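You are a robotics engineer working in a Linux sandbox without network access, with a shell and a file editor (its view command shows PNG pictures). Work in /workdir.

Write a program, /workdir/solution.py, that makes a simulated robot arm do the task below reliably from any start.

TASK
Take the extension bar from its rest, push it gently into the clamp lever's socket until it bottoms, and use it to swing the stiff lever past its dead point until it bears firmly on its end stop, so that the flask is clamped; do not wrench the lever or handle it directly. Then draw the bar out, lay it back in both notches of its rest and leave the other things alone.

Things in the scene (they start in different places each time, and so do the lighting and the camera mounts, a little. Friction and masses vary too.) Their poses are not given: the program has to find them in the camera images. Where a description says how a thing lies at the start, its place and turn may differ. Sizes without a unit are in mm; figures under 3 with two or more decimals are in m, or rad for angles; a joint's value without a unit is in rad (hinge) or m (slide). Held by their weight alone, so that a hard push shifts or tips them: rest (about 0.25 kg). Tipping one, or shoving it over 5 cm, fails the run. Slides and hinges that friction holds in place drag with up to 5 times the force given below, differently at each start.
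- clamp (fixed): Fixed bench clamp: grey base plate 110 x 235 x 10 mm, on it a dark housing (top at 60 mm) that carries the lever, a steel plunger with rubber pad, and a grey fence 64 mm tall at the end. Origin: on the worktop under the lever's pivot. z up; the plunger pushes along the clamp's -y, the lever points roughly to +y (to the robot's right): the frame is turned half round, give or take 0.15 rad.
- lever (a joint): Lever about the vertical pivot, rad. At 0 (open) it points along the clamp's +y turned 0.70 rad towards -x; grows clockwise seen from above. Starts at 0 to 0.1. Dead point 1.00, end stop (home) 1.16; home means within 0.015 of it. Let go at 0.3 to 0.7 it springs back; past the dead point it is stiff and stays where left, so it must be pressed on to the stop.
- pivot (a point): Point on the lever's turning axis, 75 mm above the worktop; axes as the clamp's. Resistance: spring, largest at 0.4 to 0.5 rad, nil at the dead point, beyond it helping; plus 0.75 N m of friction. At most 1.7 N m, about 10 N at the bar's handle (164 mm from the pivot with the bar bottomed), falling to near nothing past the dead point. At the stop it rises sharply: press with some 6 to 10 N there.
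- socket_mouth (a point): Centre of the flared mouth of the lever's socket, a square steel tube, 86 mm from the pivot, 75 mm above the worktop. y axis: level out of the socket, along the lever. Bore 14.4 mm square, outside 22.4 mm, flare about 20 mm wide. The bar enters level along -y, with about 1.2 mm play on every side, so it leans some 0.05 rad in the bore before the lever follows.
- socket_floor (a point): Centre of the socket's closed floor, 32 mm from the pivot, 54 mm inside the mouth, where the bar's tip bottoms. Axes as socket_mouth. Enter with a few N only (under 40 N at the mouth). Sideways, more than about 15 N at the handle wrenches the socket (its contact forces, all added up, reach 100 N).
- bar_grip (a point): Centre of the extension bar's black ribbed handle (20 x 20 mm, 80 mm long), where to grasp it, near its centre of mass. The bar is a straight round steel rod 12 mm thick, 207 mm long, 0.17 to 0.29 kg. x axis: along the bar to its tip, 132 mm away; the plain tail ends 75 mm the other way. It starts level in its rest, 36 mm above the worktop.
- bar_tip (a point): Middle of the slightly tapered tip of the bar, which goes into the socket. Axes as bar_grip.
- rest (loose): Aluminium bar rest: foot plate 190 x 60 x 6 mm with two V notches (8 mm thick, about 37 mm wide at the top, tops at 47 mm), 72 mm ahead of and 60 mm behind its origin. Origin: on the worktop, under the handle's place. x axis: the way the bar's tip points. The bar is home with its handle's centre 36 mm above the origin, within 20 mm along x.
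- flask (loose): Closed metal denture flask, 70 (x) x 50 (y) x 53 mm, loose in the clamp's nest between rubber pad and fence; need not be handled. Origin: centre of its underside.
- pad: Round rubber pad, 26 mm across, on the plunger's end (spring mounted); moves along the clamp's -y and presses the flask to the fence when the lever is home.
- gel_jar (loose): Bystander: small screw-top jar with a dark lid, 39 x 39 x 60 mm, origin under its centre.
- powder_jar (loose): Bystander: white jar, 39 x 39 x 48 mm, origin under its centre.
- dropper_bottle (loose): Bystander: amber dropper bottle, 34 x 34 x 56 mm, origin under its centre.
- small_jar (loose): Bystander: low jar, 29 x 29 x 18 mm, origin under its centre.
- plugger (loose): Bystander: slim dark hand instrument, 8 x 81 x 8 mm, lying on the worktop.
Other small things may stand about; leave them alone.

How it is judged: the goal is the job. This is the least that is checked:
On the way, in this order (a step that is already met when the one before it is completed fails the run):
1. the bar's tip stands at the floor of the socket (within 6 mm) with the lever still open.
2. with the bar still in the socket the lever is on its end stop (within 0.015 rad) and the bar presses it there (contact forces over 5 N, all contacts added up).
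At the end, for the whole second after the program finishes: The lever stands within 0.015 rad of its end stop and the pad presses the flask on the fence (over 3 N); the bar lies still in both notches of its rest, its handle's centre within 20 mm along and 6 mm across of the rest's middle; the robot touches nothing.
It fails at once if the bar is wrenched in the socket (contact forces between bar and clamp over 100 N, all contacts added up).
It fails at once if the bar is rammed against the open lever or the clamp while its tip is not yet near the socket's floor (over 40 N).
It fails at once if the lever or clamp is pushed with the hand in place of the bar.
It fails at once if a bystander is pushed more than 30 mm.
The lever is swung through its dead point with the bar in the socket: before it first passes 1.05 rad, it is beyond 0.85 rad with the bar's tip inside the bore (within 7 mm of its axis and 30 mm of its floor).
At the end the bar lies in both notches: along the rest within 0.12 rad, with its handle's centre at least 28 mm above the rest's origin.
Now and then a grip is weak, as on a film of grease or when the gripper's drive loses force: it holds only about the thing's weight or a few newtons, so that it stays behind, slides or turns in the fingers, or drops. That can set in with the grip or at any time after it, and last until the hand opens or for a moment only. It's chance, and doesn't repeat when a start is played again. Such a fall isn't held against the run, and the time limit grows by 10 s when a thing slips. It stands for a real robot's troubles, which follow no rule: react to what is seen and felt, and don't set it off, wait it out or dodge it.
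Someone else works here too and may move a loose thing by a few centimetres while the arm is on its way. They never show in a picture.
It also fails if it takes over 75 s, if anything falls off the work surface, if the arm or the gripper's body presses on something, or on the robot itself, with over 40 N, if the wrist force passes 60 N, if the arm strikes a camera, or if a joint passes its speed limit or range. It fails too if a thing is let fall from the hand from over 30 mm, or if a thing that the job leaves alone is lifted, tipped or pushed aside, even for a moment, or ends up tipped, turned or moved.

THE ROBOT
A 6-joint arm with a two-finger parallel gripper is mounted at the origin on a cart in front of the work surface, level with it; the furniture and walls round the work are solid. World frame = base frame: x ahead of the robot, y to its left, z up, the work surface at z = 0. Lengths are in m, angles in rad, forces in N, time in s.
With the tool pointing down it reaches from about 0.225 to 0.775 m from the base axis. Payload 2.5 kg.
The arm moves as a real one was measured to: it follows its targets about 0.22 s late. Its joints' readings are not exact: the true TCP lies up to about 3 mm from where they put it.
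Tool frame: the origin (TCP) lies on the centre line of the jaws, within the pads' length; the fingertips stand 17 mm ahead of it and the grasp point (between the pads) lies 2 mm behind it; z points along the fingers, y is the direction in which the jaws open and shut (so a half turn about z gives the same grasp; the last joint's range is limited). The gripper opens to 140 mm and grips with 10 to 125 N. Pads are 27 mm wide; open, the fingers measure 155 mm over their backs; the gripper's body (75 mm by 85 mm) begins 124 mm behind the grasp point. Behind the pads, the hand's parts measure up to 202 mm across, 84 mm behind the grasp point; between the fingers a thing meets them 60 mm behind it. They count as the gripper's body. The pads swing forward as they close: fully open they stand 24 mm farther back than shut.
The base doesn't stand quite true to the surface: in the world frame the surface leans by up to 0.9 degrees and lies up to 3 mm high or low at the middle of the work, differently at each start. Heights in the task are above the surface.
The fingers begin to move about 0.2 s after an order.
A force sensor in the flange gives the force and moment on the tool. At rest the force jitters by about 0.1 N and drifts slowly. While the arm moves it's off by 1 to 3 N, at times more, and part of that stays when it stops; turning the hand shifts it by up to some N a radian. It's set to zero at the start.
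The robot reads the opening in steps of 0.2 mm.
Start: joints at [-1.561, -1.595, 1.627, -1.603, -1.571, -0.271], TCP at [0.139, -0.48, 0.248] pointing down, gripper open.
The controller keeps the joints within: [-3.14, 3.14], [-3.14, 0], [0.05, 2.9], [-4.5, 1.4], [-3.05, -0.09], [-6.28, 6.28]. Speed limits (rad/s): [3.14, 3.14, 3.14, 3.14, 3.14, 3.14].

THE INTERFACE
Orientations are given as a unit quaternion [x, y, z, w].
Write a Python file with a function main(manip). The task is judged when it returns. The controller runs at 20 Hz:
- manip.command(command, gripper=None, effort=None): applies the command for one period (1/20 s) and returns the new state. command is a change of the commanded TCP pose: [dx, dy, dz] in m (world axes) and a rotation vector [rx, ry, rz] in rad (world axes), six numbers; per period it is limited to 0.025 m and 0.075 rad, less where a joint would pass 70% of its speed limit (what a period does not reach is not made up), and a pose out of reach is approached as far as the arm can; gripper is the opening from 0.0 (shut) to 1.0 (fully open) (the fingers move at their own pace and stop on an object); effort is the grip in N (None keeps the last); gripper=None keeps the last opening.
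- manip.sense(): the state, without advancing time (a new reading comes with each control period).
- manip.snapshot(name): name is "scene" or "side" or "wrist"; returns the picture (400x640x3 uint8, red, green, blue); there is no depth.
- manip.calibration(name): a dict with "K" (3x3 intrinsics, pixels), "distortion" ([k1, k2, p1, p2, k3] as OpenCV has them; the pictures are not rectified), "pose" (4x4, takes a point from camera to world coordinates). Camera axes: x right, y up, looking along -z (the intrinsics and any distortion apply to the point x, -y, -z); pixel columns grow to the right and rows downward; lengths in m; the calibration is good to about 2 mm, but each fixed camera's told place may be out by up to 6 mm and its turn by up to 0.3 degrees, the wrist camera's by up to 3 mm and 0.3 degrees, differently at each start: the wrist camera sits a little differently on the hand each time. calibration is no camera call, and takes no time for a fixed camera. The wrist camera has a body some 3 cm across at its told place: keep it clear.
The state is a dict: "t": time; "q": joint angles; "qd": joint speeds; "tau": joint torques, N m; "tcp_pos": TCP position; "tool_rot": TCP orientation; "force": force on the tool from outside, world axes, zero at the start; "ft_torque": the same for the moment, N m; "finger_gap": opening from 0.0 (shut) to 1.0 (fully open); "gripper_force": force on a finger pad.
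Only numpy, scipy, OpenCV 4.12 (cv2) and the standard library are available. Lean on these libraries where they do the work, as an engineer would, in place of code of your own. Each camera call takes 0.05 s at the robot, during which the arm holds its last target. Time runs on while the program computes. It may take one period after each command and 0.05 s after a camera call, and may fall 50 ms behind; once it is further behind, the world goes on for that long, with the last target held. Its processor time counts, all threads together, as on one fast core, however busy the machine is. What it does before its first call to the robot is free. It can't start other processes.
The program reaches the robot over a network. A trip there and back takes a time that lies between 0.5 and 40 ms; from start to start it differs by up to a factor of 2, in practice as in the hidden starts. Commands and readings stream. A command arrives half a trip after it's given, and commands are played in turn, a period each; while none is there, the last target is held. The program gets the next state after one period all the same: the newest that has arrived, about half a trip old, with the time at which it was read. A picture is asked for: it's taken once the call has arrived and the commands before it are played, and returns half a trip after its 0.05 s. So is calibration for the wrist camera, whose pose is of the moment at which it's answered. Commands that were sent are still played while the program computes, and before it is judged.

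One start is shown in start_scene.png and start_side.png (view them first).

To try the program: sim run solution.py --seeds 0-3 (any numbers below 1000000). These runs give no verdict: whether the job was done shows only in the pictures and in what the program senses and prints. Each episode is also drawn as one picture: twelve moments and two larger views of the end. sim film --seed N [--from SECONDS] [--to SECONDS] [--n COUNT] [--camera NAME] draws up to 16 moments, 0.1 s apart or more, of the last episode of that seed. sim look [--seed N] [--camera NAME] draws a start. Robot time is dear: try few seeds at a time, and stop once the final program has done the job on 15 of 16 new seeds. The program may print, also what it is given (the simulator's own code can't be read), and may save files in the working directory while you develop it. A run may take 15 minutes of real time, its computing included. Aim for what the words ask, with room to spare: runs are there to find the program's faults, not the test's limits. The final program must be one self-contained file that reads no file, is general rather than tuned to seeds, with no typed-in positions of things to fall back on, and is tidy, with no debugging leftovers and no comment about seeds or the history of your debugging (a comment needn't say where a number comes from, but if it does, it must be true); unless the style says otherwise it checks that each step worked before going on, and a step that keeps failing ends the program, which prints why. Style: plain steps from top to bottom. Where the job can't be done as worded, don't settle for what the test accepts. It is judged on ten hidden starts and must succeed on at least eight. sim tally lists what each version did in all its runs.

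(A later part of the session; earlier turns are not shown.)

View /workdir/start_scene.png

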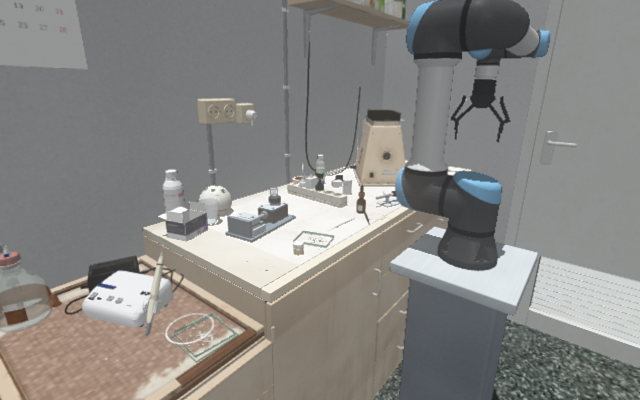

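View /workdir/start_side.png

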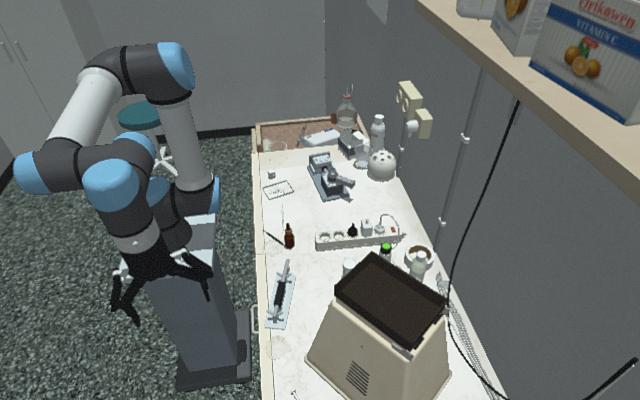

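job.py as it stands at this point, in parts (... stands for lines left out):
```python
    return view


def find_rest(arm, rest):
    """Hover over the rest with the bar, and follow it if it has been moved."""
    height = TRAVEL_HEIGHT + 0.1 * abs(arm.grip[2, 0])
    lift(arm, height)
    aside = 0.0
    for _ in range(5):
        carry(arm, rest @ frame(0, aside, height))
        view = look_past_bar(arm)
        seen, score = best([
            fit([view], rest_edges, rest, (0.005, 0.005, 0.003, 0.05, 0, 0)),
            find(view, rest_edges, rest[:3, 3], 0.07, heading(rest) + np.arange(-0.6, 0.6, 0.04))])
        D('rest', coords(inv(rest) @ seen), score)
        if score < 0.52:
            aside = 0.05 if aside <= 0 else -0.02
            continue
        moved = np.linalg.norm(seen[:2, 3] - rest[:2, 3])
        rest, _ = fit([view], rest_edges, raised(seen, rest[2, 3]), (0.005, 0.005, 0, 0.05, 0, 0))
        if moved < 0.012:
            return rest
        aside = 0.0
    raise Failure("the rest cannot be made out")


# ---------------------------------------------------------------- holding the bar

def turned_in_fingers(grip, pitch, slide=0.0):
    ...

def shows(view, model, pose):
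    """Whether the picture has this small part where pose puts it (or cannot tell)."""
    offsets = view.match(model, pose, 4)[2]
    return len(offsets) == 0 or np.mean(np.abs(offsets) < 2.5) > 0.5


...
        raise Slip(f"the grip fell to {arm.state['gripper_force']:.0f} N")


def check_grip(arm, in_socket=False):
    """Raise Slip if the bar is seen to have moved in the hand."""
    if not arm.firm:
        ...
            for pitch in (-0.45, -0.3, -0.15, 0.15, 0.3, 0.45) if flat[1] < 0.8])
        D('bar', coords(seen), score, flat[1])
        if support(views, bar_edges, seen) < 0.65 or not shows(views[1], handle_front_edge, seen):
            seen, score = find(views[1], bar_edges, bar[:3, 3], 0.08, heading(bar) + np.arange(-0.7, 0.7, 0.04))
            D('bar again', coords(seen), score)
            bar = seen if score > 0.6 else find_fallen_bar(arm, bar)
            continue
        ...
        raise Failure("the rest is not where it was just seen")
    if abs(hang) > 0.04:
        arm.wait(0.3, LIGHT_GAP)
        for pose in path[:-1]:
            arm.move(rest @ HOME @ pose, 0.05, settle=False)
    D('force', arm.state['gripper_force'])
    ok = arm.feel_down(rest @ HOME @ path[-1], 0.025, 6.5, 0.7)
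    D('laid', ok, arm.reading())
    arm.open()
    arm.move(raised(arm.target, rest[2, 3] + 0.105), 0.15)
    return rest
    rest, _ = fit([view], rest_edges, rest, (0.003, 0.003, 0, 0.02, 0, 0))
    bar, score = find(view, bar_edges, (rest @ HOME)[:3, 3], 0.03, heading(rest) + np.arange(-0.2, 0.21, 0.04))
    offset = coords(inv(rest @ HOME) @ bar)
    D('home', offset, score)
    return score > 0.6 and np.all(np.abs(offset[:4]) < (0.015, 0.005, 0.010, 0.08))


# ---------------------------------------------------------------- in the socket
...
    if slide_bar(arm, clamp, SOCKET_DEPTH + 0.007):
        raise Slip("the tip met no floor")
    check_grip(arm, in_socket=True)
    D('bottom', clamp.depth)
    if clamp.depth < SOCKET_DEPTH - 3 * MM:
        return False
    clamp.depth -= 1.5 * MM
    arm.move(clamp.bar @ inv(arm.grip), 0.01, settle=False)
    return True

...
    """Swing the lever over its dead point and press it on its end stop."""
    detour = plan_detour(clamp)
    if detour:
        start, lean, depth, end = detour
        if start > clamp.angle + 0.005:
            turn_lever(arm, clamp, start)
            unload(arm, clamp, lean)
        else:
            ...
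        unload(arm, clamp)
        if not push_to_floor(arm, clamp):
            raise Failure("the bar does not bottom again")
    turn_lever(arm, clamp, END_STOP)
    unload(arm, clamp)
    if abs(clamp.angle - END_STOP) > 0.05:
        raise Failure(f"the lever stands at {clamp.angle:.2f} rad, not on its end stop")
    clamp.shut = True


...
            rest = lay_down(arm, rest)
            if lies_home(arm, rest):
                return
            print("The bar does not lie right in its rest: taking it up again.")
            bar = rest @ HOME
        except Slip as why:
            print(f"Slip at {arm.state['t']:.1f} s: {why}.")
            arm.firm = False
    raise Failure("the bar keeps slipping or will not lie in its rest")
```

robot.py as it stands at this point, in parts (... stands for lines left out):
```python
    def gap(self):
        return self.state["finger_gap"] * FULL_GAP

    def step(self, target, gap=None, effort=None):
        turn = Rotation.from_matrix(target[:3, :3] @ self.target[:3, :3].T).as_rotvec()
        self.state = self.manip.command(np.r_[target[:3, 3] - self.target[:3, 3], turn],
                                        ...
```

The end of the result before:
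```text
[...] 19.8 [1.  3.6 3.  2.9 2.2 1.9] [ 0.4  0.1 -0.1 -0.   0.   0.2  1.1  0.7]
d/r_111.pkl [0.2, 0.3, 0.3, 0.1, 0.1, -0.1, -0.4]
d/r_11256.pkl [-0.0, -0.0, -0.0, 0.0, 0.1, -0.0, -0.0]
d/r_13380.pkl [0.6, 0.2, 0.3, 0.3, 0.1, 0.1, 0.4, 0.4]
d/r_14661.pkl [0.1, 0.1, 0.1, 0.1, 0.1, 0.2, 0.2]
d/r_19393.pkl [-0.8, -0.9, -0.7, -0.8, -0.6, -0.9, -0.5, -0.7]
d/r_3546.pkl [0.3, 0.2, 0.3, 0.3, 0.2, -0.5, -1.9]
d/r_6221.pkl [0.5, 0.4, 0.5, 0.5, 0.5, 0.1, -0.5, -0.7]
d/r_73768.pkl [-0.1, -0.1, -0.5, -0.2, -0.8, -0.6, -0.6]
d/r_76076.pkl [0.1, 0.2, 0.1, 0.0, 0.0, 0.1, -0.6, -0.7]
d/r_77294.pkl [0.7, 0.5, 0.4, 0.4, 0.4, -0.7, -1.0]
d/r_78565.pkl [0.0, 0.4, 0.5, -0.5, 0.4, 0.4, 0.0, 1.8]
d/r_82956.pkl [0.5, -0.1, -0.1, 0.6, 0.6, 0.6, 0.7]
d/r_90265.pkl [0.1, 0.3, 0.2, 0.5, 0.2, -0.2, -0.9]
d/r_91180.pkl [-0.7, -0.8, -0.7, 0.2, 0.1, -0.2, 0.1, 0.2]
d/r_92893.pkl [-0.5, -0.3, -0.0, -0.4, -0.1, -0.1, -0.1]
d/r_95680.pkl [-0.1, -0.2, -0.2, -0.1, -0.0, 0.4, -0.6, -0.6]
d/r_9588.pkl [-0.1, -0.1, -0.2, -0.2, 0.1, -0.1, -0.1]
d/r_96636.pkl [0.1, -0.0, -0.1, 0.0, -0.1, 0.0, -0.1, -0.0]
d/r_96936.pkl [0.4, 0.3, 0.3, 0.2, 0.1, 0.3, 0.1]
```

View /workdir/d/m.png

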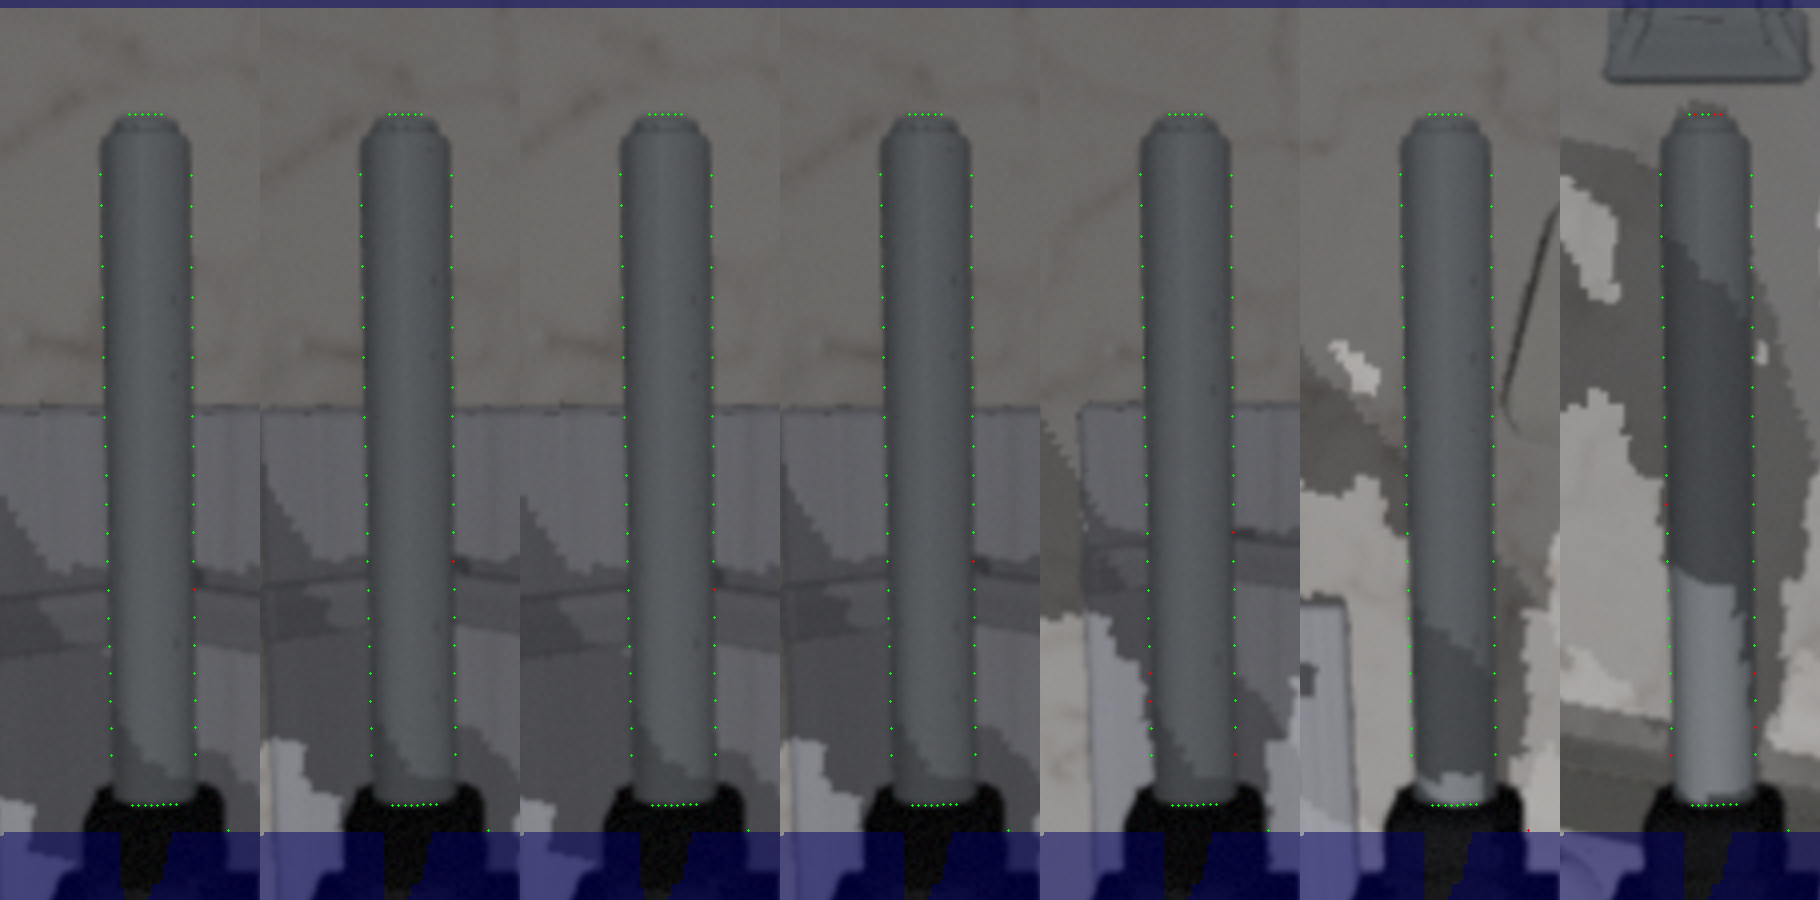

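```bash
cd /workdir; python3 - <<'E'
s=open('job.py').read()
def rep(a,b):
    global s
    assert a in s,a
    s=s.replace(a,b)
rep('''    offsets = view.match(model, pose, 4)[2]
    return len(offsets) == 0 or np.mean(np.abs(offsets) < 2.5) > 0.5''','''    offsets = view.match(model, pose, 2.5)[2]
    return len(offsets) == 0 or np.mean(np.isfinite(offsets)) > 0.5''')
a=s.index("def check_grip");b=s.index("def carry")
s=s[:a]+'''def seems_turned(view, grip):
    """Whether the tip is missing from its place and a turned bar fits the picture better."""
    if shows(view, tip_edge, view.hand @ grip):
        return False
    turned, score = locate_in_hand(view, grip, np.arange(-0.12, 0.31, 0.06))
    D('tip off', coords(turned), score, support([view], bar_edges, view.hand @ grip))
    shift = np.linalg.norm(apply(turned, [TIP, 0, 0]) - apply(grip, [TIP, 0, 0]))
    return shift > 4 * MM and score > support([view], bar_edges, view.hand @ grip) + 0.03


def check_grip(arm, in_socket=False):
    """Raise Slip if the bar is seen to have moved in the hand."""
    if not arm.firm:
        return
    view = arm.look()
    if (not shows(view, handle_front_edge, view.hand @ arm.grip)
            or abs(handle_shift(view, view.hand @ arm.grip, SOCKET_DEPTH)) > 3 * MM):
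        raise Slip("the bar slid in the fingers")
    if not in_socket and seems_turned(view, arm.grip):
        # Shadows can mimic the tip, so have a second look against another background.
        back = arm.target
        arm.move(frame(z=0.015) @ back, 0.1)
        if seems_turned(arm.look(), arm.grip):
            raise Slip("the bar turned in the fingers")
        arm.move(back, 0.05)


'''+s[b:]
rep('''    if (not shows(view, handle_front_edge, view.hand @ arm.grip)
            or abs(handle_shift(view, view.hand @ arm.grip, SOCKET_DEPTH)) > 3 * MM):''','''    if abs(handle_shift(view, view.hand @ arm.grip, SOCKET_DEPTH)) > 2 * MM:''')
rep('''        for pose in path[:-1]:
            arm.move(rest @ HOME @ pose, 0.05, settle=False)
    D('force', arm.state['gripper_force'])
    ok = arm.feel_down(rest @ HOME @ path[-1], 0.025, 6.5, 0.7)
    D('laid', ok, arm.reading())
''','''    else:
        path = path[-1:]
    for pose in path:
        if not arm.feel_down(rest @ HOME @ pose, 0.025, 6.5, 0.9):
            break
    D('laid', arm.target[2, 3] - (rest @ HOME @ path[-1])[2, 3], arm.reading())
''')
rep('''            seen, score = find(views[1], bar_edges, bar[:3, 3], 0.08, heading(bar) + np.arange(-0.7, 0.7, 0.04))
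''','''            yaws = heading(bar) + np.arange(-0.7, 0.7, 0.04)
            seen, score = best(find(view, bar_edges, bar[:3, 3], 0.08, yaws) for view in views)
''')
a=s.index("def find_rest");b=s.index("# ---------------------------------------------------------------- holding")
s=s[:a]+'''def find_rest(arm, rest):
    """Hover over the rest with the bar, and follow it if it has been moved."""
    height = TRAVEL_HEIGHT + 0.1 * abs(arm.grip[2, 0])
    lift(arm, height)
    for _ in range(3):
        for back, aside in ((0, 0), (0.02, 0.05), (0, -0.025)):
            carry(arm, rest @ frame(-back, aside, height))
            view = look_past_bar(arm)
            yaws = heading(rest) + np.arange(-0.6, 0.6, 0.04)
            seen, score = best([fit([view], rest_edges, rest, (0.005, 0.005, 0.003, 0.05, 0, 0)),
                                find(view, rest_edges, rest[:3, 3], 0.07, yaws)])
            D('rest', coords(inv(rest) @ seen), score)
            moved = np.linalg.norm(seen[:2, 3] - rest[:2, 3]) > 0.012
            if score > (0.68 if moved else 0.5):
                break
        else:
            break
        rest, _ = fit([view], rest_edges, raised(seen, rest[2, 3]), (0.005, 0.005, 0, 0.05, 0, 0))
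        if not moved:
            return rest
    raise Failure("the rest cannot be made out")


'''+s[b:]
# status lines
rep("    D('bottom', clamp.depth)\n","    D('bottom', clamp.depth)\n")
rep("    clamp.depth -= 1.5 * MM\n","    arm.say(f\"the tip bottomed {clamp.depth / MM:.1f} mm in, with the lever at {clamp.angle:.2f} rad\")\n    clamp.depth -= 1.5 * MM\n")
rep('''        start, lean, depth, end = detour
''','''        start, lean, depth, end = detour
        arm.say(f"drawing back to {depth / MM:.0f} mm from {start:.2f} to {end:.2f} rad, to pass the power strip")
''')
rep('''    turn_lever(arm, clamp, END_STOP)
    unload(arm, clamp)
''','''    turn_lever(arm, clamp, END_STOP)
    torque = arm.load(clamp.point(0))[3]
    unload(arm, clamp)
    arm.say(f"the lever was pressed with {torque:.2f} N m and is seen at {clamp.angle:.2f} rad")
''')
rep("    D('home', offset, score)\n","    D('home', offset, score)\n    arm.say(f\"the bar is seen {offset[0] / MM:.0f} mm along and {offset[1] / MM:.0f} mm across from its place\")\n")
rep('''print("The bar does not lie right in its rest: taking it up again.")''','''arm.say("the bar does not lie right in its rest: taking it up again")''')
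rep('''print(f"Slip at {arm.state['t']:.1f} s: {why}.")''','''arm.say(f"slip: {why}")''')
open('job.py','w').write(s)
s=open('robot.py').read()
rep("    def step(self",'''    def say(self, news):
        print(f"{self.state['t']:5.1f} s  {news}")

    def step(self''')
open('robot.py','w').write(s)
E
cat > build.sh <<'E'
cat head.py vision.py robot.py job.py | grep -vE "(^|\s)D\(" > solution.py
cat head.py vision.py robot.py job.py rec.py > x4.py
E
sh build.sh; python3 -m py_compile solution.py; sed -n '/- the things/,$p' solution.py; awk 'length>120' solution.py
```

```bash
cd /workdir; sim run x4.py --seeds 31-36 > d/log3.txt; grep -E "seed .*:|peaks| s  |Done|Stopped|Trace|Error|tip off|landed|touched|again|rest|laid" d/log3.txt | grep -v drawn
```

```text
# ---------------------------------------------------------------- the things

TIP, HANDLE_FRONT = 0.132, 0.040    # along the bar from the handle's centre
PAD = np.array([0.012, 0, 0.006])   # the TCP in the bar's frame: high, so that the fingertips pass
                                    # over the jars, and forward, so that the camera sees the tip
HOME = frame(z=0.036)               # the bar in the rest's frame
FRONT_NOTCH, REAR_NOTCH = 0.072, -0.060
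MOUTH, THROAT, SOCKET_DEPTH = 0.086, 0.078, 0.054
BORE_HEIGHT = 0.0757                # above the fitted lever model's origin
OPEN_HEADING, END_STOP = np.pi / 2 + 0.70, 1.16
PRESS_TORQUE = 1.3                  # about 8 N at the handle
STAND_OFF = -0.009                  # tip depth at which the bar is clear of the flare
HOLDS_ITSELF = 0.020                # tip depth from which the socket carries the bar alone
SHALLOW = 0.024                     # least tip depth at which the lever is swung
LOOK_HEIGHT, TRAVEL_HEIGHT = 0.28, 0.145
EMPTY_GAP, LIGHT_GAP = 0.008, 0.0192    # finger gaps: no bar in them; just holding the handle
ANY_HANG = np.arange(-0.6, 1.6, 0.1)    # pitches at which a slipped bar may hang in the fingers


def dead_band(value, band):
    return value - np.clip(value, -band, band)


def level(pose):
    return frame(*coords(pose)[:4])


def raised(pose, height):
    """The level pose at the given height above or below pose."""
    return frame(*pose[:2, 3], height, heading(pose))


def play(depth):
    """The angle through which the bar can tilt or lean in the bore, either way."""
    return min(2.4 * MM / max(depth - 11.5 * MM, MM), 0.23)


def free_play(depth):
    return play(depth) - 0.022


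def bar_in_socket(lever, depth, lean=0.0, tilt=None):
    """The bar's pose with its tip at depth, by default with the tail as high as the bore allows.

    lean (-1 to 1) is the share of the free play by which the tail is swung anticlockwise.
    """
    tilt = free_play(depth) if tilt is None else tilt
    middle = min(depth - 3.5 * MM, (depth + 4.5 * MM) / 2)
    return (lever @ frame(MOUTH - middle, 0, BORE_HEIGHT - 2 * MM * tilt, np.pi + lean * free_play(depth), tilt)
            @ frame(depth - middle - TIP))


def strip_posts():
    """What on the power strip stands higher than the bar's tail: (x, y, top) of upright posts."""
    adaptor = [(x, y, 86) for x in np.linspace(-17, 17, 8) for y in np.linspace(-26, 26, 11)]
    plug = [(46 + radius * np.cos(a), radius * np.sin(a), top)
            for radius, top in ((11, 76), (7, 88), (4, 131)) for a in np.arange(0, 6.2, 0.5)]
    cable = [(x + side, y + side, 131) for side in (-3, 3) for x, y in np.linspace((48, -2), (90, -38), 12)]
    return MM * np.array(adaptor + plug + cable)


class Clamp:
    """What is known of the clamp, of what stands behind it, and of the bar's place in its socket."""

    def __init__(self, housing, lever, posts):
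        self.housing, self.lever, self.posts = housing, lever, posts
        self.depth = None   # of the bar's tip, from the mouth; None while the bar is elsewhere
        self.lean = self.tilt = 0.0
        self.shut = False

    @property
    def angle(self):
        return wrap(OPEN_HEADING - heading(inv(self.housing) @ self.lever))

    @property
    def bar(self):
        return bar_in_socket(self.lever, self.depth, self.lean, self.tilt)

    def point(self, radius):
        return apply(self.lever, [radius, 0, BORE_HEIGHT])

    def room(self, angle, depths, lean):
        """The least gap between the posts and the rod, handle or fingertips at these depths."""
        least = 0.05
        lever = self.lever @ frame(yaw=self.angle - angle)
        for depth in depths:
            bar = bar_in_socket(lever, depth, lean)
            x, y, z = apply(inv(level(bar)), self.posts).T / MM
            x /= bar[2, 2]
            z -= x * bar[2, 0]
            for back, front, width, below in ((-75, 132, 6, 6), (-40, 40, 10.5, 10.5), (-2, 26, 22, 11)):
                gaps = np.max([back - x, x - front, np.abs(y) - width, -below - z], axis=0)
                least = gaps.min(initial=least / MM) * MM
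        return least


# ---------------------------------------------------------------- finding things

def search_bench(arm, model, height, spots, yaws):
    """Look down from one spot (x, y, hand's heading) after another. Returns the pose, or None."""
    for x, y, yaw in spots:
        arm.move(frame(x, y, LOOK_HEIGHT, yaw))
        view = arm.look()
        pose, score = find(view, model, (*view.eye[:2], height), 0.17, yaws)
        if score > 0.7:
            return pose
    return None


def find_bar(arm, spots, height, yaws):
    bar = search_bench(arm, bar_edges, height, spots, yaws)
    if bar is None:
        raise Failure("the bar is nowhere to be seen")
    return bar


def find_fallen_bar(arm, near):
    """Search the bench round the pose near for the bar, however it lies."""
    arm.move(raised(arm.target, max(arm.target[2, 3], TRAVEL_HEIGHT)), settle=False)
    x, y = np.clip(near[0, 3], 0.36, 0.64), max(near[1, 3] - 0.07, -0.34)
    spots = [(x, y, np.pi / 2), (x, y + 0.13, np.pi / 2), (min(x, 0.5), max(y - 0.13, -0.36), np.pi / 2),
             (0.36, -0.15, 0.0), (0.56, -0.05, 0.0)]
    return find_bar(arm, spots, 0.02, np.arange(0, 2 * np.pi, 0.06))


def survey_clamp(arm):
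    """Find the power strip and the clamp, then measure the clamp from both sides of its lever."""
    strip = search_bench(arm, strip_edges, 0.0, [(0.62, -0.21, np.pi / 2)], np.arange(-0.5, 0.5, 0.06))
    housing = search_bench(arm, housing_edges, 0.0, [(0.54, y, np.pi / 2) for y in (0.11, 0.0, 0.22)],
                           np.pi + np.arange(-0.9, 0.9, 0.06))
    if housing is None:
        raise Failure("the clamp is nowhere to be seen")
    for _ in range(2):
        views = []
        for side in (0.038, -0.072):
            arm.move(housing @ frame(yaw=OPEN_HEADING - 0.05) @ frame(0.117, side, 0.125, np.pi))
            views.append(arm.look())
        housing, _ = fit(views, housing_edges, housing, (0.005, 0.005, 0.01, 0.05, 0, 0))
        lever, score = best(fit(views, lever_edges, housing @ frame(yaw=OPEN_HEADING - angle),
                                (0.002, 0.002, 0.003, 0.05, 0, 0)) for angle in (0.0, 0.05, 0.1))
        if score > 0.65:
            posts = np.empty((0, 3)) if strip is None else apply(raised(strip, lever[2, 3]), strip_posts())
            return Clamp(housing, lever, posts)
    raise Failure("the lever cannot be made out")


def sight_lever(view, clamp, spread):
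    """Correct the lever's pose, up to spread rad off, from a picture taken over the bar in its socket."""
    guess = max((clamp.lever @ frame(yaw=turn) for turn in np.arange(-spread, spread + 0.001, 0.015)),
                key=lambda pose: support([view], lever_edges, pose, 2))
    lever, score = fit([view], lever_edges, guess, (0.002, 0.003, 0, 0.03, 0, 0), (7, 4, 2))
    if score > 0.4:
        clamp.lever = lever


def look_past_bar(arm):
    view = arm.look()
    view.hide(view.hand @ arm.grip, (-80, 134), (-8, 8), (-6, 6))
    return view


def find_rest(arm, rest):
    """Hover over the rest with the bar, and follow it if it has been moved."""
    height = TRAVEL_HEIGHT + 0.1 * abs(arm.grip[2, 0])
    lift(arm, height)
    for _ in range(3):
        for back, aside in ((0, 0), (0.02, 0.05), (0, -0.025)):
            carry(arm, rest @ frame(-back, aside, height))
            view = look_past_bar(arm)
            yaws = heading(rest) + np.arange(-0.6, 0.6, 0.04)
            seen, score = best([fit([view], rest_edges, rest, (0.005, 0.005, 0.003, 0.05, 0, 0)),
                                find(view, rest_edges, rest[:3, 3], 0.07, yaws)])
            moved = np.linalg.norm(seen[:2, 3] - rest[:2, 3]) > 0.012
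            if score > (0.68 if moved else 0.5):
                break
        else:
            break
        rest, _ = fit([view], rest_edges, raised(seen, rest[2, 3]), (0.005, 0.005, 0, 0.05, 0, 0))
        if not moved:
            return rest
    raise Failure("the rest cannot be made out")


# ---------------------------------------------------------------- holding the bar

def turned_in_fingers(grip, pitch, slide=0.0):
    pivot = frame(z=-PAD[2])
    return pivot @ frame(pitch=pitch) @ frame(slide) @ inv(pivot) @ grip


def locate_in_hand(view, grip, pitches):
    """The bar's pose in the hand, allowing that it has slid, or turned to one of the pitches."""
    guesses = [view.hand @ turned_in_fingers(grip, pitch - coords(grip)[4], slide)
               for pitch in pitches for slide in np.arange(-0.008, 0.033, 0.004)]
    guesses.sort(key=lambda pose: -support([view], bar_edges, pose, 1.5))
    spread = (0.003, 0.0005, 0.001, 0.003, 0.05, 0)
    pose, score = best(fit([view], bar_edges, guess, spread, (4, 2)) for guess in guesses[:3])
    return inv(view.hand) @ pose, score


def handle_shift(view, bar, depth):
    """How far the bar has slid along its axis from the pose bar, at which its tip is at depth.

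    The handle's front end is where the darkest stretch short of the socket gives way to the rod.
    """
    x = np.arange(0.008, TIP - depth - 0.005, 0.25 * MM)
    points = np.array([(along, across * MM, 5.6 * MM) for along in x for across in (-2, 0, 2)])
    pixels = np.float32(view.project(apply(bar, points))).reshape(-1, 3, 2)
    grey = cv2.remap(view.image, pixels, None, cv2.INTER_LINEAR, borderMode=cv2.BORDER_REPLICATE).mean((1, 2))
    darkness = uniform_filter1d((grey - grey.min() + 12) ** -0.5, 8)
    return x[5 + np.argmax(darkness[:-10] - darkness[10:])] - HANDLE_FRONT


def shows(view, model, pose):
    """Whether the picture has this small part where pose puts it (or cannot tell)."""
    offsets = view.match(model, pose, 2.5)[2]
    return len(offsets) == 0 or np.mean(np.isfinite(offsets)) > 0.5


def feel_grip(arm):
    """Raise Slip if the fingers are felt to give way."""
    if arm.gap < EMPTY_GAP:
        raise Slip("the bar is gone from the fingers")
    if arm.firm and arm.state["gripper_force"] < 0.4 * GRIP_FORCE:
        raise Slip(f"the grip fell to {arm.state['gripper_force']:.0f} N")


def seems_turned(view, grip):
    """Whether the tip is missing from its place and a turned bar fits the picture better."""
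    if shows(view, tip_edge, view.hand @ grip):
        return False
    turned, score = locate_in_hand(view, grip, np.arange(-0.12, 0.31, 0.06))
    shift = np.linalg.norm(apply(turned, [TIP, 0, 0]) - apply(grip, [TIP, 0, 0]))
    return shift > 4 * MM and score > support([view], bar_edges, view.hand @ grip) + 0.03


def check_grip(arm, in_socket=False):
    """Raise Slip if the bar is seen to have moved in the hand."""
    if not arm.firm:
        return
    view = arm.look()
    if abs(handle_shift(view, view.hand @ arm.grip, SOCKET_DEPTH)) > 2 * MM:
        raise Slip("the bar slid in the fingers")
    if not in_socket and seems_turned(view, arm.grip):
        # Shadows can mimic the tip, so have a second look against another background.
        back = arm.target
        arm.move(frame(z=0.015) @ back, 0.1)
        if seems_turned(arm.look(), arm.grip):
            raise Slip("the bar turned in the fingers")
        arm.move(back, 0.05)


def carry(arm, goal, speed=0.3, settle=True):
    """Move the hand with the bar in it, minding the grip."""
    for count, pose in enumerate(arm.path(goal, speed), 1):
        arm.step(pose)
        feel_grip(arm)
        if count % 14 == 0:
            check_grip(arm)
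    if settle:
        arm.settle()
        check_grip(arm)


def lift(arm, height):
    """Carry the bar straight up to height, after a first short rise to see that it comes along."""
    if arm.taken_at is not None:
        carry(arm, frame(z=0.02) @ arm.target, 0.1)
    if arm.target[2, 3] < height - 0.01:
        carry(arm, frame(z=height - arm.target[2, 3]) @ arm.target, 0.2, settle=False)
    arm.taken_at = None


def close_on(arm, bar):
    """Close the fingers and note where the bar then lies in the hand."""
    arm.close()
    view = arm.look()
    bar, score = fit([view], bar_edges, bar, (0.003, 0.003, 0, 0.01, 0, 0))
    arm.grip, arm.firm, arm.taken_at = inv(view.hand) @ bar, True, arm.target
    feel_grip(arm)
    if not 12 * MM < arm.gap < 26 * MM:
        raise Slip("the fingers missed the handle")


def reach_for_bar(arm, bar):
    """Measure the bar from two places and bring the open fingers round its handle. Returns its pose."""
    for _ in range(5):
        views = []
        for aside in (0.07, 0.0):
            arm.move(raised(bar, max(bar[2, 3], 0.05) + 0.06) @ frame(0, aside))
            views.append(arm.look())
        flat = fit(views, bar_edges, level(bar), (0.005, 0.005, 0.02, 0.05, 0, 0), (8, 5, 3, 2))
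        seen, score = best([(flat[0], flat[1] + 0.15)] + [
            fit(views, bar_edges, flat[0] @ frame(pitch=pitch), (0.005, 0.005, 0.02, 0.05, 0.1, 0), (8, 5, 3, 2))
            for pitch in (-0.45, -0.3, -0.15, 0.15, 0.3, 0.45) if flat[1] < 0.8])
        if support(views, bar_edges, seen) < 0.65 or not shows(views[1], handle_front_edge, seen):
            yaws = heading(bar) + np.arange(-0.7, 0.7, 0.04)
            seen, score = best(find(view, bar_edges, bar[:3, 3], 0.08, yaws) for view in views)
            bar = seen if score > 0.6 else find_fallen_bar(arm, bar)
            continue
        bar = seen
        on_worktop = bar[2, 3] < 0.022
        grasp = bar @ frame(*PAD) @ frame(z=3 * MM * on_worktop)
        arm.move(grasp @ frame(z=0.034), 0.15)
        seen, score = fit([arm.look()], bar_edges, bar, (0.003, 0.003, 0, 0.02, 0, 0))
        if score < 0.55 or np.linalg.norm(seen[:3, 3] - bar[:3, 3]) > 2.5 * MM:
            continue
        if arm.feel_down(grasp, 0.05, 6.0, 0.4):
            return bar
        if arm.target[2, 3] - grasp[2, 3] < 5 * MM:
            arm.move(frame(z=3 * MM) @ arm.target, 0.05)
            return bar
        arm.move(frame(z=0.05) @ arm.target, 0.15, settle=False)
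    raise Failure("the hand cannot get at the bar's handle")


def lay_down(arm, rest):
    """Lower the bar into the rest's notches and let go. Returns the rest's pose."""
    for attempt in range(3):
        before, rest = rest, find_rest(arm, rest)
        if not arm.firm:
            arm.grip, score = locate_in_hand(arm.look(), arm.grip, ANY_HANG)
        # A bar that hangs in the fingers is rolled level over the notch below it, lightly gripped.
        hang = coords(arm.grip)[4]
        grip = turned_in_fingers(arm.grip, -hang)
        span = (FRONT_NOTCH if hang > 0 else REAR_NOTCH) + grip[0, 3]
        path = []
        for angle in np.linspace(hang, 0, int(abs(hang) / 0.25) + 2):
            reach = max(span, TIP + grip[0, 3] - 0.022 / np.sin(angle)) if angle > 0 else span
            path.append(frame(span - reach * np.cos(angle), 0, reach * np.sin(angle)) @ inv(grip))
        carry(arm, rest @ HOME @ frame(z=0.025) @ path[0], 0.15)
        seen, score = fit([look_past_bar(arm)], rest_edges, rest, (0.003, 0.003, 0, 0.02, 0, 0))
        if score > 0.45 and np.linalg.norm(seen[:3, 3] - rest[:3, 3]) < 4 * MM:
            rest = seen
            break
        if attempt and np.linalg.norm(before[:3, 3] - rest[:3, 3]) < 3 * MM:
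            break   # hard to see from close by, but twice seen in this place from above
    else:
        raise Failure("the rest is not where it was just seen")
    if abs(hang) > 0.04:
        arm.wait(0.3, LIGHT_GAP)
    else:
        path = path[-1:]
    for pose in path:
        if not arm.feel_down(rest @ HOME @ pose, 0.025, 6.5, 0.9):
            break
    arm.open()
    arm.move(raised(arm.target, rest[2, 3] + 0.105), 0.15)
    return rest


def lies_home(arm, rest):
    """Whether the bar, seen from above, lies in both notches in the middle of the rest."""
    view = arm.look()
    rest, _ = fit([view], rest_edges, rest, (0.003, 0.003, 0, 0.02, 0, 0))
    bar, score = find(view, bar_edges, (rest @ HOME)[:3, 3], 0.03, heading(rest) + np.arange(-0.2, 0.21, 0.04))
    offset = coords(inv(rest @ HOME) @ bar)
    arm.say(f"the bar is seen {offset[0] / MM:.0f} mm along and {offset[1] / MM:.0f} mm across from its place")
    return score > 0.6 and np.all(np.abs(offset[:4]) < (0.015, 0.005, 0.010, 0.08))


# ---------------------------------------------------------------- in the socket

def slide_bar(arm, clamp, goal):
    """Slide the bar along the bore to the depth goal. Returns False if it is held up on the way.

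    The tail is kept as high as the bore allows, to pass over whatever stands behind the socket,
    and the hand yields sideways and in height.
    """
    way = np.sign(goal - clamp.depth)
    before = arm.load(clamp.point(THROAT)) * [1, 1, 0, 0]
    allowed = 3.5 + min(abs(before[1]), 4.0)    # a lever that leans on the bar adds friction
    stalled = 0
    for count in range(1, 400):
        along, across, up, _ = arm.load(clamp.point(THROAT)) - before
        strain = -way * along / allowed
        stalled = stalled + 1 if strain > 1 else 0
        near_floor = way > 0 and clamp.depth > SOCKET_DEPTH - 3 * MM
        if stalled > (2 if near_floor else 40):
            return False
        if abs(goal - clamp.depth) < 0.01 * MM:
            return True
        speed = 0.028 if way < 0 else 0.005 if near_floor else 0.016 if clamp.depth < 0.022 else 0.020
        if free_play(clamp.depth) - clamp.tilt < 0.03:
            advance = speed * PERIOD * np.clip(1.1 - 0.7 * strain, -0.2, 1)
            clamp.depth += way * min(advance, abs(goal - clamp.depth))
        clamp.tilt += np.clip(free_play(clamp.depth) - clamp.tilt, -0.03, 0.02)
        give = 0.35 * MM * PERIOD * np.array([-dead_band(across, 0.5), dead_band(up, 1.0)])
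        clamp.lever = clamp.lever @ frame(0, *give)
        arm.step(clamp.bar @ inv(arm.grip))
        if clamp.depth > HOLDS_ITSELF + 0.008:
            feel_grip(arm)
        if count % (12 if way > 0 else 7) == 0:
            check_grip(arm, in_socket=True)
    return False


def approach_socket(arm, clamp, lean):
    """Bring the tip down in front of the mouth. Returns False if the tail lands on something."""
    ready = bar_in_socket(clamp.lever, STAND_OFF, lean) @ inv(arm.grip)
    lift(arm, TRAVEL_HEIGHT)
    carry(arm, frame(z=0.055) @ ready, settle=False)
    carry(arm, frame(z=0.026) @ ready, 0.1)
    if not arm.feel_down(ready, 0.03, 6.0, 0.2):
        return False
    arm.tare()
    check_grip(arm)
    clamp.depth, clamp.lean, clamp.tilt = STAND_OFF, lean, free_play(STAND_OFF)
    return True


def push_to_floor(arm, clamp):
    """Push the bar in until its tip is felt to bottom. Returns False if it is held up before."""
    if slide_bar(arm, clamp, SOCKET_DEPTH + 0.007):
        raise Slip("the tip met no floor")
    check_grip(arm, in_socket=True)
    if clamp.depth < SOCKET_DEPTH - 3 * MM:
        return False
    arm.say(f"the tip bottomed {clamp.depth / MM:.1f} mm in, with the lever at {clamp.angle:.2f} rad")
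    clamp.depth -= 1.5 * MM
    arm.move(clamp.bar @ inv(arm.grip), 0.01, settle=False)
    return True


def insert_bar(arm, clamp):
    """Bottom the bar in the socket, leaning it the way that leaves its tail the most room."""
    depths = np.arange(STAND_OFF, SOCKET_DEPTH, 0.003)
    leans = sorted(np.linspace(-1, 1, 9),
                   key=lambda lean: abs(lean) * MM - min(clamp.room(clamp.angle, depths, lean), 5 * MM))
    for lean in (leans[0], 1.0, -1.0):
        if clamp.depth is None and not approach_socket(arm, clamp, lean):
            continue
        if push_to_floor(arm, clamp):
            return
        missed_mouth = clamp.depth < 0.012
        draw_out(arm, clamp)
        if missed_mouth:
            raise Slip("the tip misses the mouth, so the bar is askew in the fingers")
    raise Failure("the bar does not go into the socket")


def turn_lever(arm, clamp, goal):
    """Swing the lever to the angle goal. If that is the end stop, press it on to the stop."""
    engaged = clamp.depth - 11.5 * MM
    shallow = engaged < 0.03
    arm.wait(PERIOD, 0.0, FULL_GRIP_FORCE if shallow else GRIP_FORCE)
    # aim points from the pivot at the hand, which is turned off that line by skew.
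    lean = clamp.lean * free_play(clamp.depth)
    aim, skew = clamp.lever @ frame(yaw=0.62 * lean), 0.38 * lean
    clamp.lean = 0.0
    rate, least = 0.0, np.inf
    for count in range(1, 500):
        along, across, up, torque = arm.load(clamp.point(0))
        # Skewing the hand so that the push acts close to the throat spares the socket.
        twist = arm.load(clamp.point(THROAT + 0.9 * (engaged - 0.012)))[3]
        if abs(across) > 38 or twist > 0.9 or clamp.angle > END_STOP + 0.1:
            arm.step(arm.hand)
            raise Failure("the lever does not swing as it should")
        rate = min(rate + 0.025, np.clip(2.5 * (goal - 0.01 - clamp.angle), 0.04, 0.25),
                   0.25 * np.clip(1.5 - abs(twist) / (11 * engaged), 0.1, 1))
        if goal < END_STOP:
            if clamp.angle >= goal:
                break
        elif clamp.angle > END_STOP - 0.06:
            least = min(least, torque)
            shortfall = max(PRESS_TORQUE, least + 0.45) - torque
            if shortfall < 0:
                break
            rate = min(rate, 0.045 * (shortfall + 0.15))
        skew += 0.13 * PERIOD * dead_band(twist, 0.03)
        if shallow:
            # Keep ahead of the fingers' give, so that only the throat bears and the tip stays free.
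            skew += PERIOD * np.clip(4 * (0.0032 * abs(across) - skew), 0, 0.15)
        give = 0.35 * MM * PERIOD * np.array([0 if shallow else -dead_band(along, 2.0), 0, dead_band(up, 1.5)])
        aim = aim @ frame(*give, yaw=-rate * PERIOD)
        arm.step(frame(*(coords(bar_in_socket(aim, clamp.depth) @ inv(arm.grip)) + [0, 0, 0, skew, 0, 0])))
        # The lever trails the hand by the play and by the fingers' spring.
        trail = 0.13 - 1.2 * skew if shallow else 0.085
        clamp.lever = aim @ frame(yaw=min(trail, wrap(heading(clamp.lever) - heading(aim))))
        feel_grip(arm)
        if count % 20 == 0 and not shallow:
            check_grip(arm, in_socket=True)
    else:
        raise Failure("the lever never got there")
    arm.wait(0.3)


def unload(arm, clamp, lean=0.0):
    """Line the bar up with the socket as the camera sees it, so that it no longer presses."""
    clamp.lean = lean
    for spread in (0.06, 0.0):
        sight_lever(arm.look(), clamp, spread)
        clamp.depth = MOUTH - apply(inv(clamp.lever) @ arm.hand @ arm.grip, [TIP, 0, 0])[0]
        arm.move(clamp.bar @ inv(arm.grip), 0.04)


def plan_detour(clamp):
    """None if the tail can swing freely. Otherwise how to draw it back and lift it over the posts:
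    the lever's angle and the lean for drawing back, the depth, and the angle for bottoming again.
    """
    angles = np.arange(clamp.angle, END_STOP, 0.01)
    blocked = [a for a in angles if clamp.room(a, [SOCKET_DEPTH], -1.6) < 2 * MM]
    if not blocked:
        return None
    depths = np.arange(SHALLOW, SOCKET_DEPTH + MM, 0.003)
    end = next((a for a in angles if a > blocked[-1] and clamp.room(a, depths, 0) > 4 * MM), None)
    if end is None:
        raise Failure("the power strip leaves the bar no room to swing")

    def room(start, lean, depth):
        return min([clamp.room(start, depths[depths >= depth], lean)]
                   + [clamp.room(start, [depth], taken_up) for taken_up in np.arange(lean, -1, -0.2)]
                   + [clamp.room(a, [depth], -1) for a in np.arange(start, end, 0.04)])

    starts = [angles[0]] + [a for a in angles[1:] if -0.05 < a - blocked[0] < 0.005]
    start, lean, depth = max(itertools.product(starts, (0, -0.5, -0.75, -1), depths[:3]),
                             key=lambda way: min(room(*way), 3 * MM) + 0.02 * way[2] - MM * (way[0] > angles[0]))
    return start, lean, depth, end + 0.04


def swing_lever(arm, clamp):
    """Swing the lever over its dead point and press it on its end stop."""
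    detour = plan_detour(clamp)
    if detour:
        start, lean, depth, end = detour
        arm.say(f"drawing back to {depth / MM:.0f} mm from {start:.2f} to {end:.2f} rad, to pass the power strip")
        if start > clamp.angle + 0.005:
            turn_lever(arm, clamp, start)
            unload(arm, clamp, lean)
        else:
            clamp.lean = lean
            arm.move(clamp.bar @ inv(arm.grip), 0.04)
        if not slide_bar(arm, clamp, depth) and clamp.depth > depth + 3 * MM:
            raise Failure("the bar cannot be drawn back to pass the power strip")
        turn_lever(arm, clamp, end)
        unload(arm, clamp)
        if not push_to_floor(arm, clamp):
            raise Failure("the bar does not bottom again")
    turn_lever(arm, clamp, END_STOP)
    torque = arm.load(clamp.point(0))[3]
    unload(arm, clamp)
    arm.say(f"the lever was pressed with {torque:.2f} N m and is seen at {clamp.angle:.2f} rad")
    if abs(clamp.angle - END_STOP) > 0.05:
        raise Failure(f"the lever stands at {clamp.angle:.2f} rad, not on its end stop")
    clamp.shut = True


def draw_out(arm, clamp):
    """Draw the bar out of the socket and lift it clear."""
    if not slide_bar(arm, clamp, STAND_OFF):
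        raise Slip("the bar sticks in the socket")
    arm.settle()
    check_grip(arm, in_socket=True)
    clamp.depth = None
    carry(arm, frame(z=0.055) @ arm.target, 0.15, settle=False)


def regrip_in_socket(arm, clamp):
    """Let the socket carry the bar, which then droops, while the hand opens and takes it anew."""
    grip = frame(-PAD[0], arm.grip[1, 3], -PAD[2], heading(arm.grip))
    sight_lever(arm.look(), clamp, 0.18)
    clamp.lean, clamp.tilt = 0.0, 0.008 - play(clamp.depth + 0.006)
    arm.feel_down(clamp.bar @ inv(arm.grip), 0.03, 6.0, np.inf)
    arm.open()
    view = arm.look()
    sight_lever(view, clamp, 0.12)
    clamp.depth = min(clamp.depth + handle_shift(view, clamp.bar, clamp.depth), SOCKET_DEPTH + MM)
    clamp.tilt = -play(clamp.depth)
    arm.move(clamp.bar @ inv(grip), 0.06)
    arm.close()
    view = arm.look()
    arm.grip, arm.firm = grip @ frame(handle_shift(view, view.hand @ grip, clamp.depth)), True
    feel_grip(arm)


# ---------------------------------------------------------------- the job

def recover(arm, clamp, rest, bar):
    """After a slip, take the bar anew in the socket, or else get it out of the hand.

    bar is where it was last picked up. Returns the rest's pose and where the bar lies now.
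    """
    arm.wait(0.4)
    if clamp.depth is not None:
        if arm.gap > EMPTY_GAP:
            view = arm.look()
            slid = handle_shift(view, view.hand @ arm.grip, clamp.depth)
            clamp.depth += slid
            arm.grip = arm.grip @ frame(slid)
        if clamp.depth > HOLDS_ITSELF:
            regrip_in_socket(arm, clamp)
            return rest, bar
        arm.move(arm.target @ frame(STAND_OFF - clamp.depth), 0.03)
        clamp.depth = None
    if arm.taken_at is not None:
        if arm.gap > EMPTY_GAP:
            arm.feel_down(arm.taken_at, 0.05, 8.0, 1.0)
        arm.open()
        arm.move(raised(arm.target, bar[2, 3] + 0.075), 0.15, settle=False)
        return rest, bar
    if arm.gap > EMPTY_GAP:
        arm.grip, score = locate_in_hand(arm.look(), arm.grip, ANY_HANG)
        rest = lay_down(arm, rest)
        return rest, rest @ HOME
    near = arm.hand
    arm.open()
    return rest, find_fallen_bar(arm, near)


def clamp_flask(arm):
    arm.step(arm.target, OPEN_GAP)
    bar = find_bar(arm, [(0.345, y, 0.0) for y in (-0.31, -0.15)], HOME[2, 3], np.pi / 2 + np.arange(-0.9, 0.9, 0.05))
    clamp = survey_clamp(arm)
    arm.move(raised(arm.target, 0.17), settle=False)
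    arm.move(raised(bar, 0.17) @ frame(0.05, 0.07), settle=False)
    rest = None
    # After a slip the loop takes up the job where it was broken off.
    for _ in range(8):
        try:
            if arm.grip is not None and not arm.firm:
                rest, bar = recover(arm, clamp, rest, bar)
                if clamp.shut and arm.grip is None and lies_home(arm, rest):
                    return
            if arm.grip is None:
                bar = reach_for_bar(arm, bar)
                if rest is None:
                    rest = level(bar) @ inv(HOME)
                close_on(arm, bar)
            if not clamp.shut:
                insert_bar(arm, clamp)
                swing_lever(arm, clamp)
            if clamp.depth is not None:
                draw_out(arm, clamp)
            rest = lay_down(arm, rest)
            if lies_home(arm, rest):
                return
            arm.say("the bar does not lie right in its rest: taking it up again")
            bar = rest @ HOME
        except Slip as why:
            arm.say(f"slip: {why}")
            arm.firm = False
    raise Failure("the bar keeps slipping or will not lie in its rest")


def main(manip):
    try:
        clamp_flask(Arm(manip))
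        print("Done: the lever is on its end stop and the bar is back in its rest.")
    except Failure as why:
        print(f"Stopped: {why}.")
```

```text
seed 31: stopped at 60.85 s: the force at the wrist passed 60 N (60.85 s, 1.55 s of it while the program computed)
  peaks (forces smoothed over 0.04 s; joint_speed as a share of its limit): {'wrist_N': 60.16, 'joint_speed': 0.31}
     16.1 s  slip: the grip fell to 30 N
    [29.04] tip off [-0.0123 -0.0024 -0.009  -0.0043  0.0158 -0.0003] 0.8732 0.3803
    [30.00] tip off [-0.0133 -0.0023 -0.0086 -0.0083 -0.0537 -0.0011] 0.8551 0.3099
     29.9 s  slip: the bar turned in the fingers
    [33.59] rest [ 0.0037 -0.0034  0.0253 -0.0094  0.      0.    ] 0.6528
    [35.27] rest near [ 0.0013 -0.      0.      0.0039  0.      0.    ] 0.7273
    [37.32] laid 0.0025 [-5.9948 -0.4654 16.9067  1.2472  0.5902 -0.0493]
     57.1 s  slip: the bar sticks in the socket
seed 32: ran (47.59 s, 0.87 s of it while the program computed)
  peaks (forces smoothed over 0.04 s; joint_speed as a share of its limit): {'wrist_N': 19.15, 'joint_speed': 0.35}
     27.3 s  the tip bottomed 55.5 mm in, with the lever at 0.06 rad
     35.8 s  the lever was pressed with 1.48 N m and is seen at 1.13 rad
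    [41.77] rest [-0.0071  0.0019 -0.0035 -0.0024  0.      0.    ] 0.8986
    [43.12] rest near [-0.0003 -0.0004  0.      0.      0.      0.    ] 0.7838
    [44.58] laid 0.0 [ 2.9899  5.0899  0.7134  0.0895 -0.291  -0.0139]
     46.1 s  the bar is seen 0 mm along and -1 mm across from its place
    Done: the lever is on its end stop and the bar is back in its rest.
seed 33: ran (47.75 s, 0.88 s of it while the program computed)
  peaks (forces smoothed over 0.04 s; joint_speed as a share of its limit): {'wrist_N': 19.6, 'joint_speed': 0.34}
     27.7 s  the tip bottomed 55.3 mm in, with the lever at 0.02 rad
     35.9 s  the lever was pressed with 1.52 N m and is seen at 1.15 rad
    [41.89] rest [ 0.0023 -0.0003 -0.0034 -0.0009  0.      0.    ] 0.9167
    [43.25] rest near [-0.0001 -0.0001  0.      0.0049  0.      0.    ] 0.7917
    [44.70] laid 0.0 [ 0.9664 -2.2882  1.5153  0.1609  0.1514 -0.0929]
     46.3 s  the bar is seen 0 mm along and 0 mm across from its place
    Done: the lever is on its end stop and the bar is back in its rest.
seed 34: ran (47.77 s, 0.83 s of it while the program computed)
  peaks (forces smoothed over 0.04 s; joint_speed as a share of its limit): {'wrist_N': 17.9, 'joint_speed': 0.48}
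     26.5 s  the tip bottomed 55.0 mm in, with the lever at 0.04 rad
     36.2 s  the lever was pressed with 1.52 N m and is seen at 1.14 rad
    [41.95] rest [ 0.0045  0.0019 -0.0022 -0.0017  0.      0.    ] 0.9167
    [43.32] rest near [-0.     -0.0002  0.      0.0002  0.      0.    ] 0.7703
    [44.77] laid 0.0 [ 2.6971  1.934   3.6503  0.3447 -0.4714 -0.0034]
     46.3 s  the bar is seen -1 mm along and 0 mm across from its place
    Done: the lever is on its end stop and the bar is back in its rest.
seed 35: ran (55.9 s, 1.19 s of it while the program computed)
  peaks (forces smoothed over 0.04 s; joint_speed as a share of its limit): {'wrist_N': 27.94, 'joint_speed': 0.39}
     27.6 s  the tip bottomed 54.9 mm in, with the lever at 0.07 rad
     27.9 s  drawing back to 27 mm from 0.07 to 1.01 rad, to pass the power strip
     39.7 s  the tip bottomed 56.2 mm in, with the lever at 1.05 rad
     44.2 s  the lever was pressed with 1.45 N m and is seen at 1.16 rad
    [50.08] rest [ 0.0015 -0.0011 -0.0046  0.0053  0.      0.    ] 0.9444
    [51.43] rest near [ 0.0002 -0.      0.     -0.0027  0.      0.    ] 0.8082
    [52.88] laid 0.0 [-1.1638  5.425   3.3612  0.5383  0.2714  0.1145]
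     54.4 s  the bar is seen 0 mm along and 0 mm across from its place
    Done: the lever is on its end stop and the bar is back in its rest.
seed 36: ran (47.18 s, 0.86 s of it while the program computed)
  peaks (forces smoothed over 0.04 s; joint_speed as a share of its limit): {'wrist_N': 19.22, 'joint_speed': 0.46}
     26.6 s  the tip bottomed 55.0 mm in, with the lever at 0.02 rad
     35.6 s  the lever was pressed with 1.48 N m and is seen at 1.17 rad
    [41.39] rest [-0.0059 -0.0008  0.0068 -0.0018  0.      0.    ] 0.9851
    [42.75] rest near [-0.0015 -0.0003  0.      0.0131  0.      0.    ] 0.92
    [44.20] laid 0.0 [-1.0757  5.7999  0.9884  0.0374  0.044  -0.1041]
     45.8 s  the bar is seen 1 mm along and -0 mm across from its place
    Done: the lever is on its end stop and the bar is back in its rest.
```

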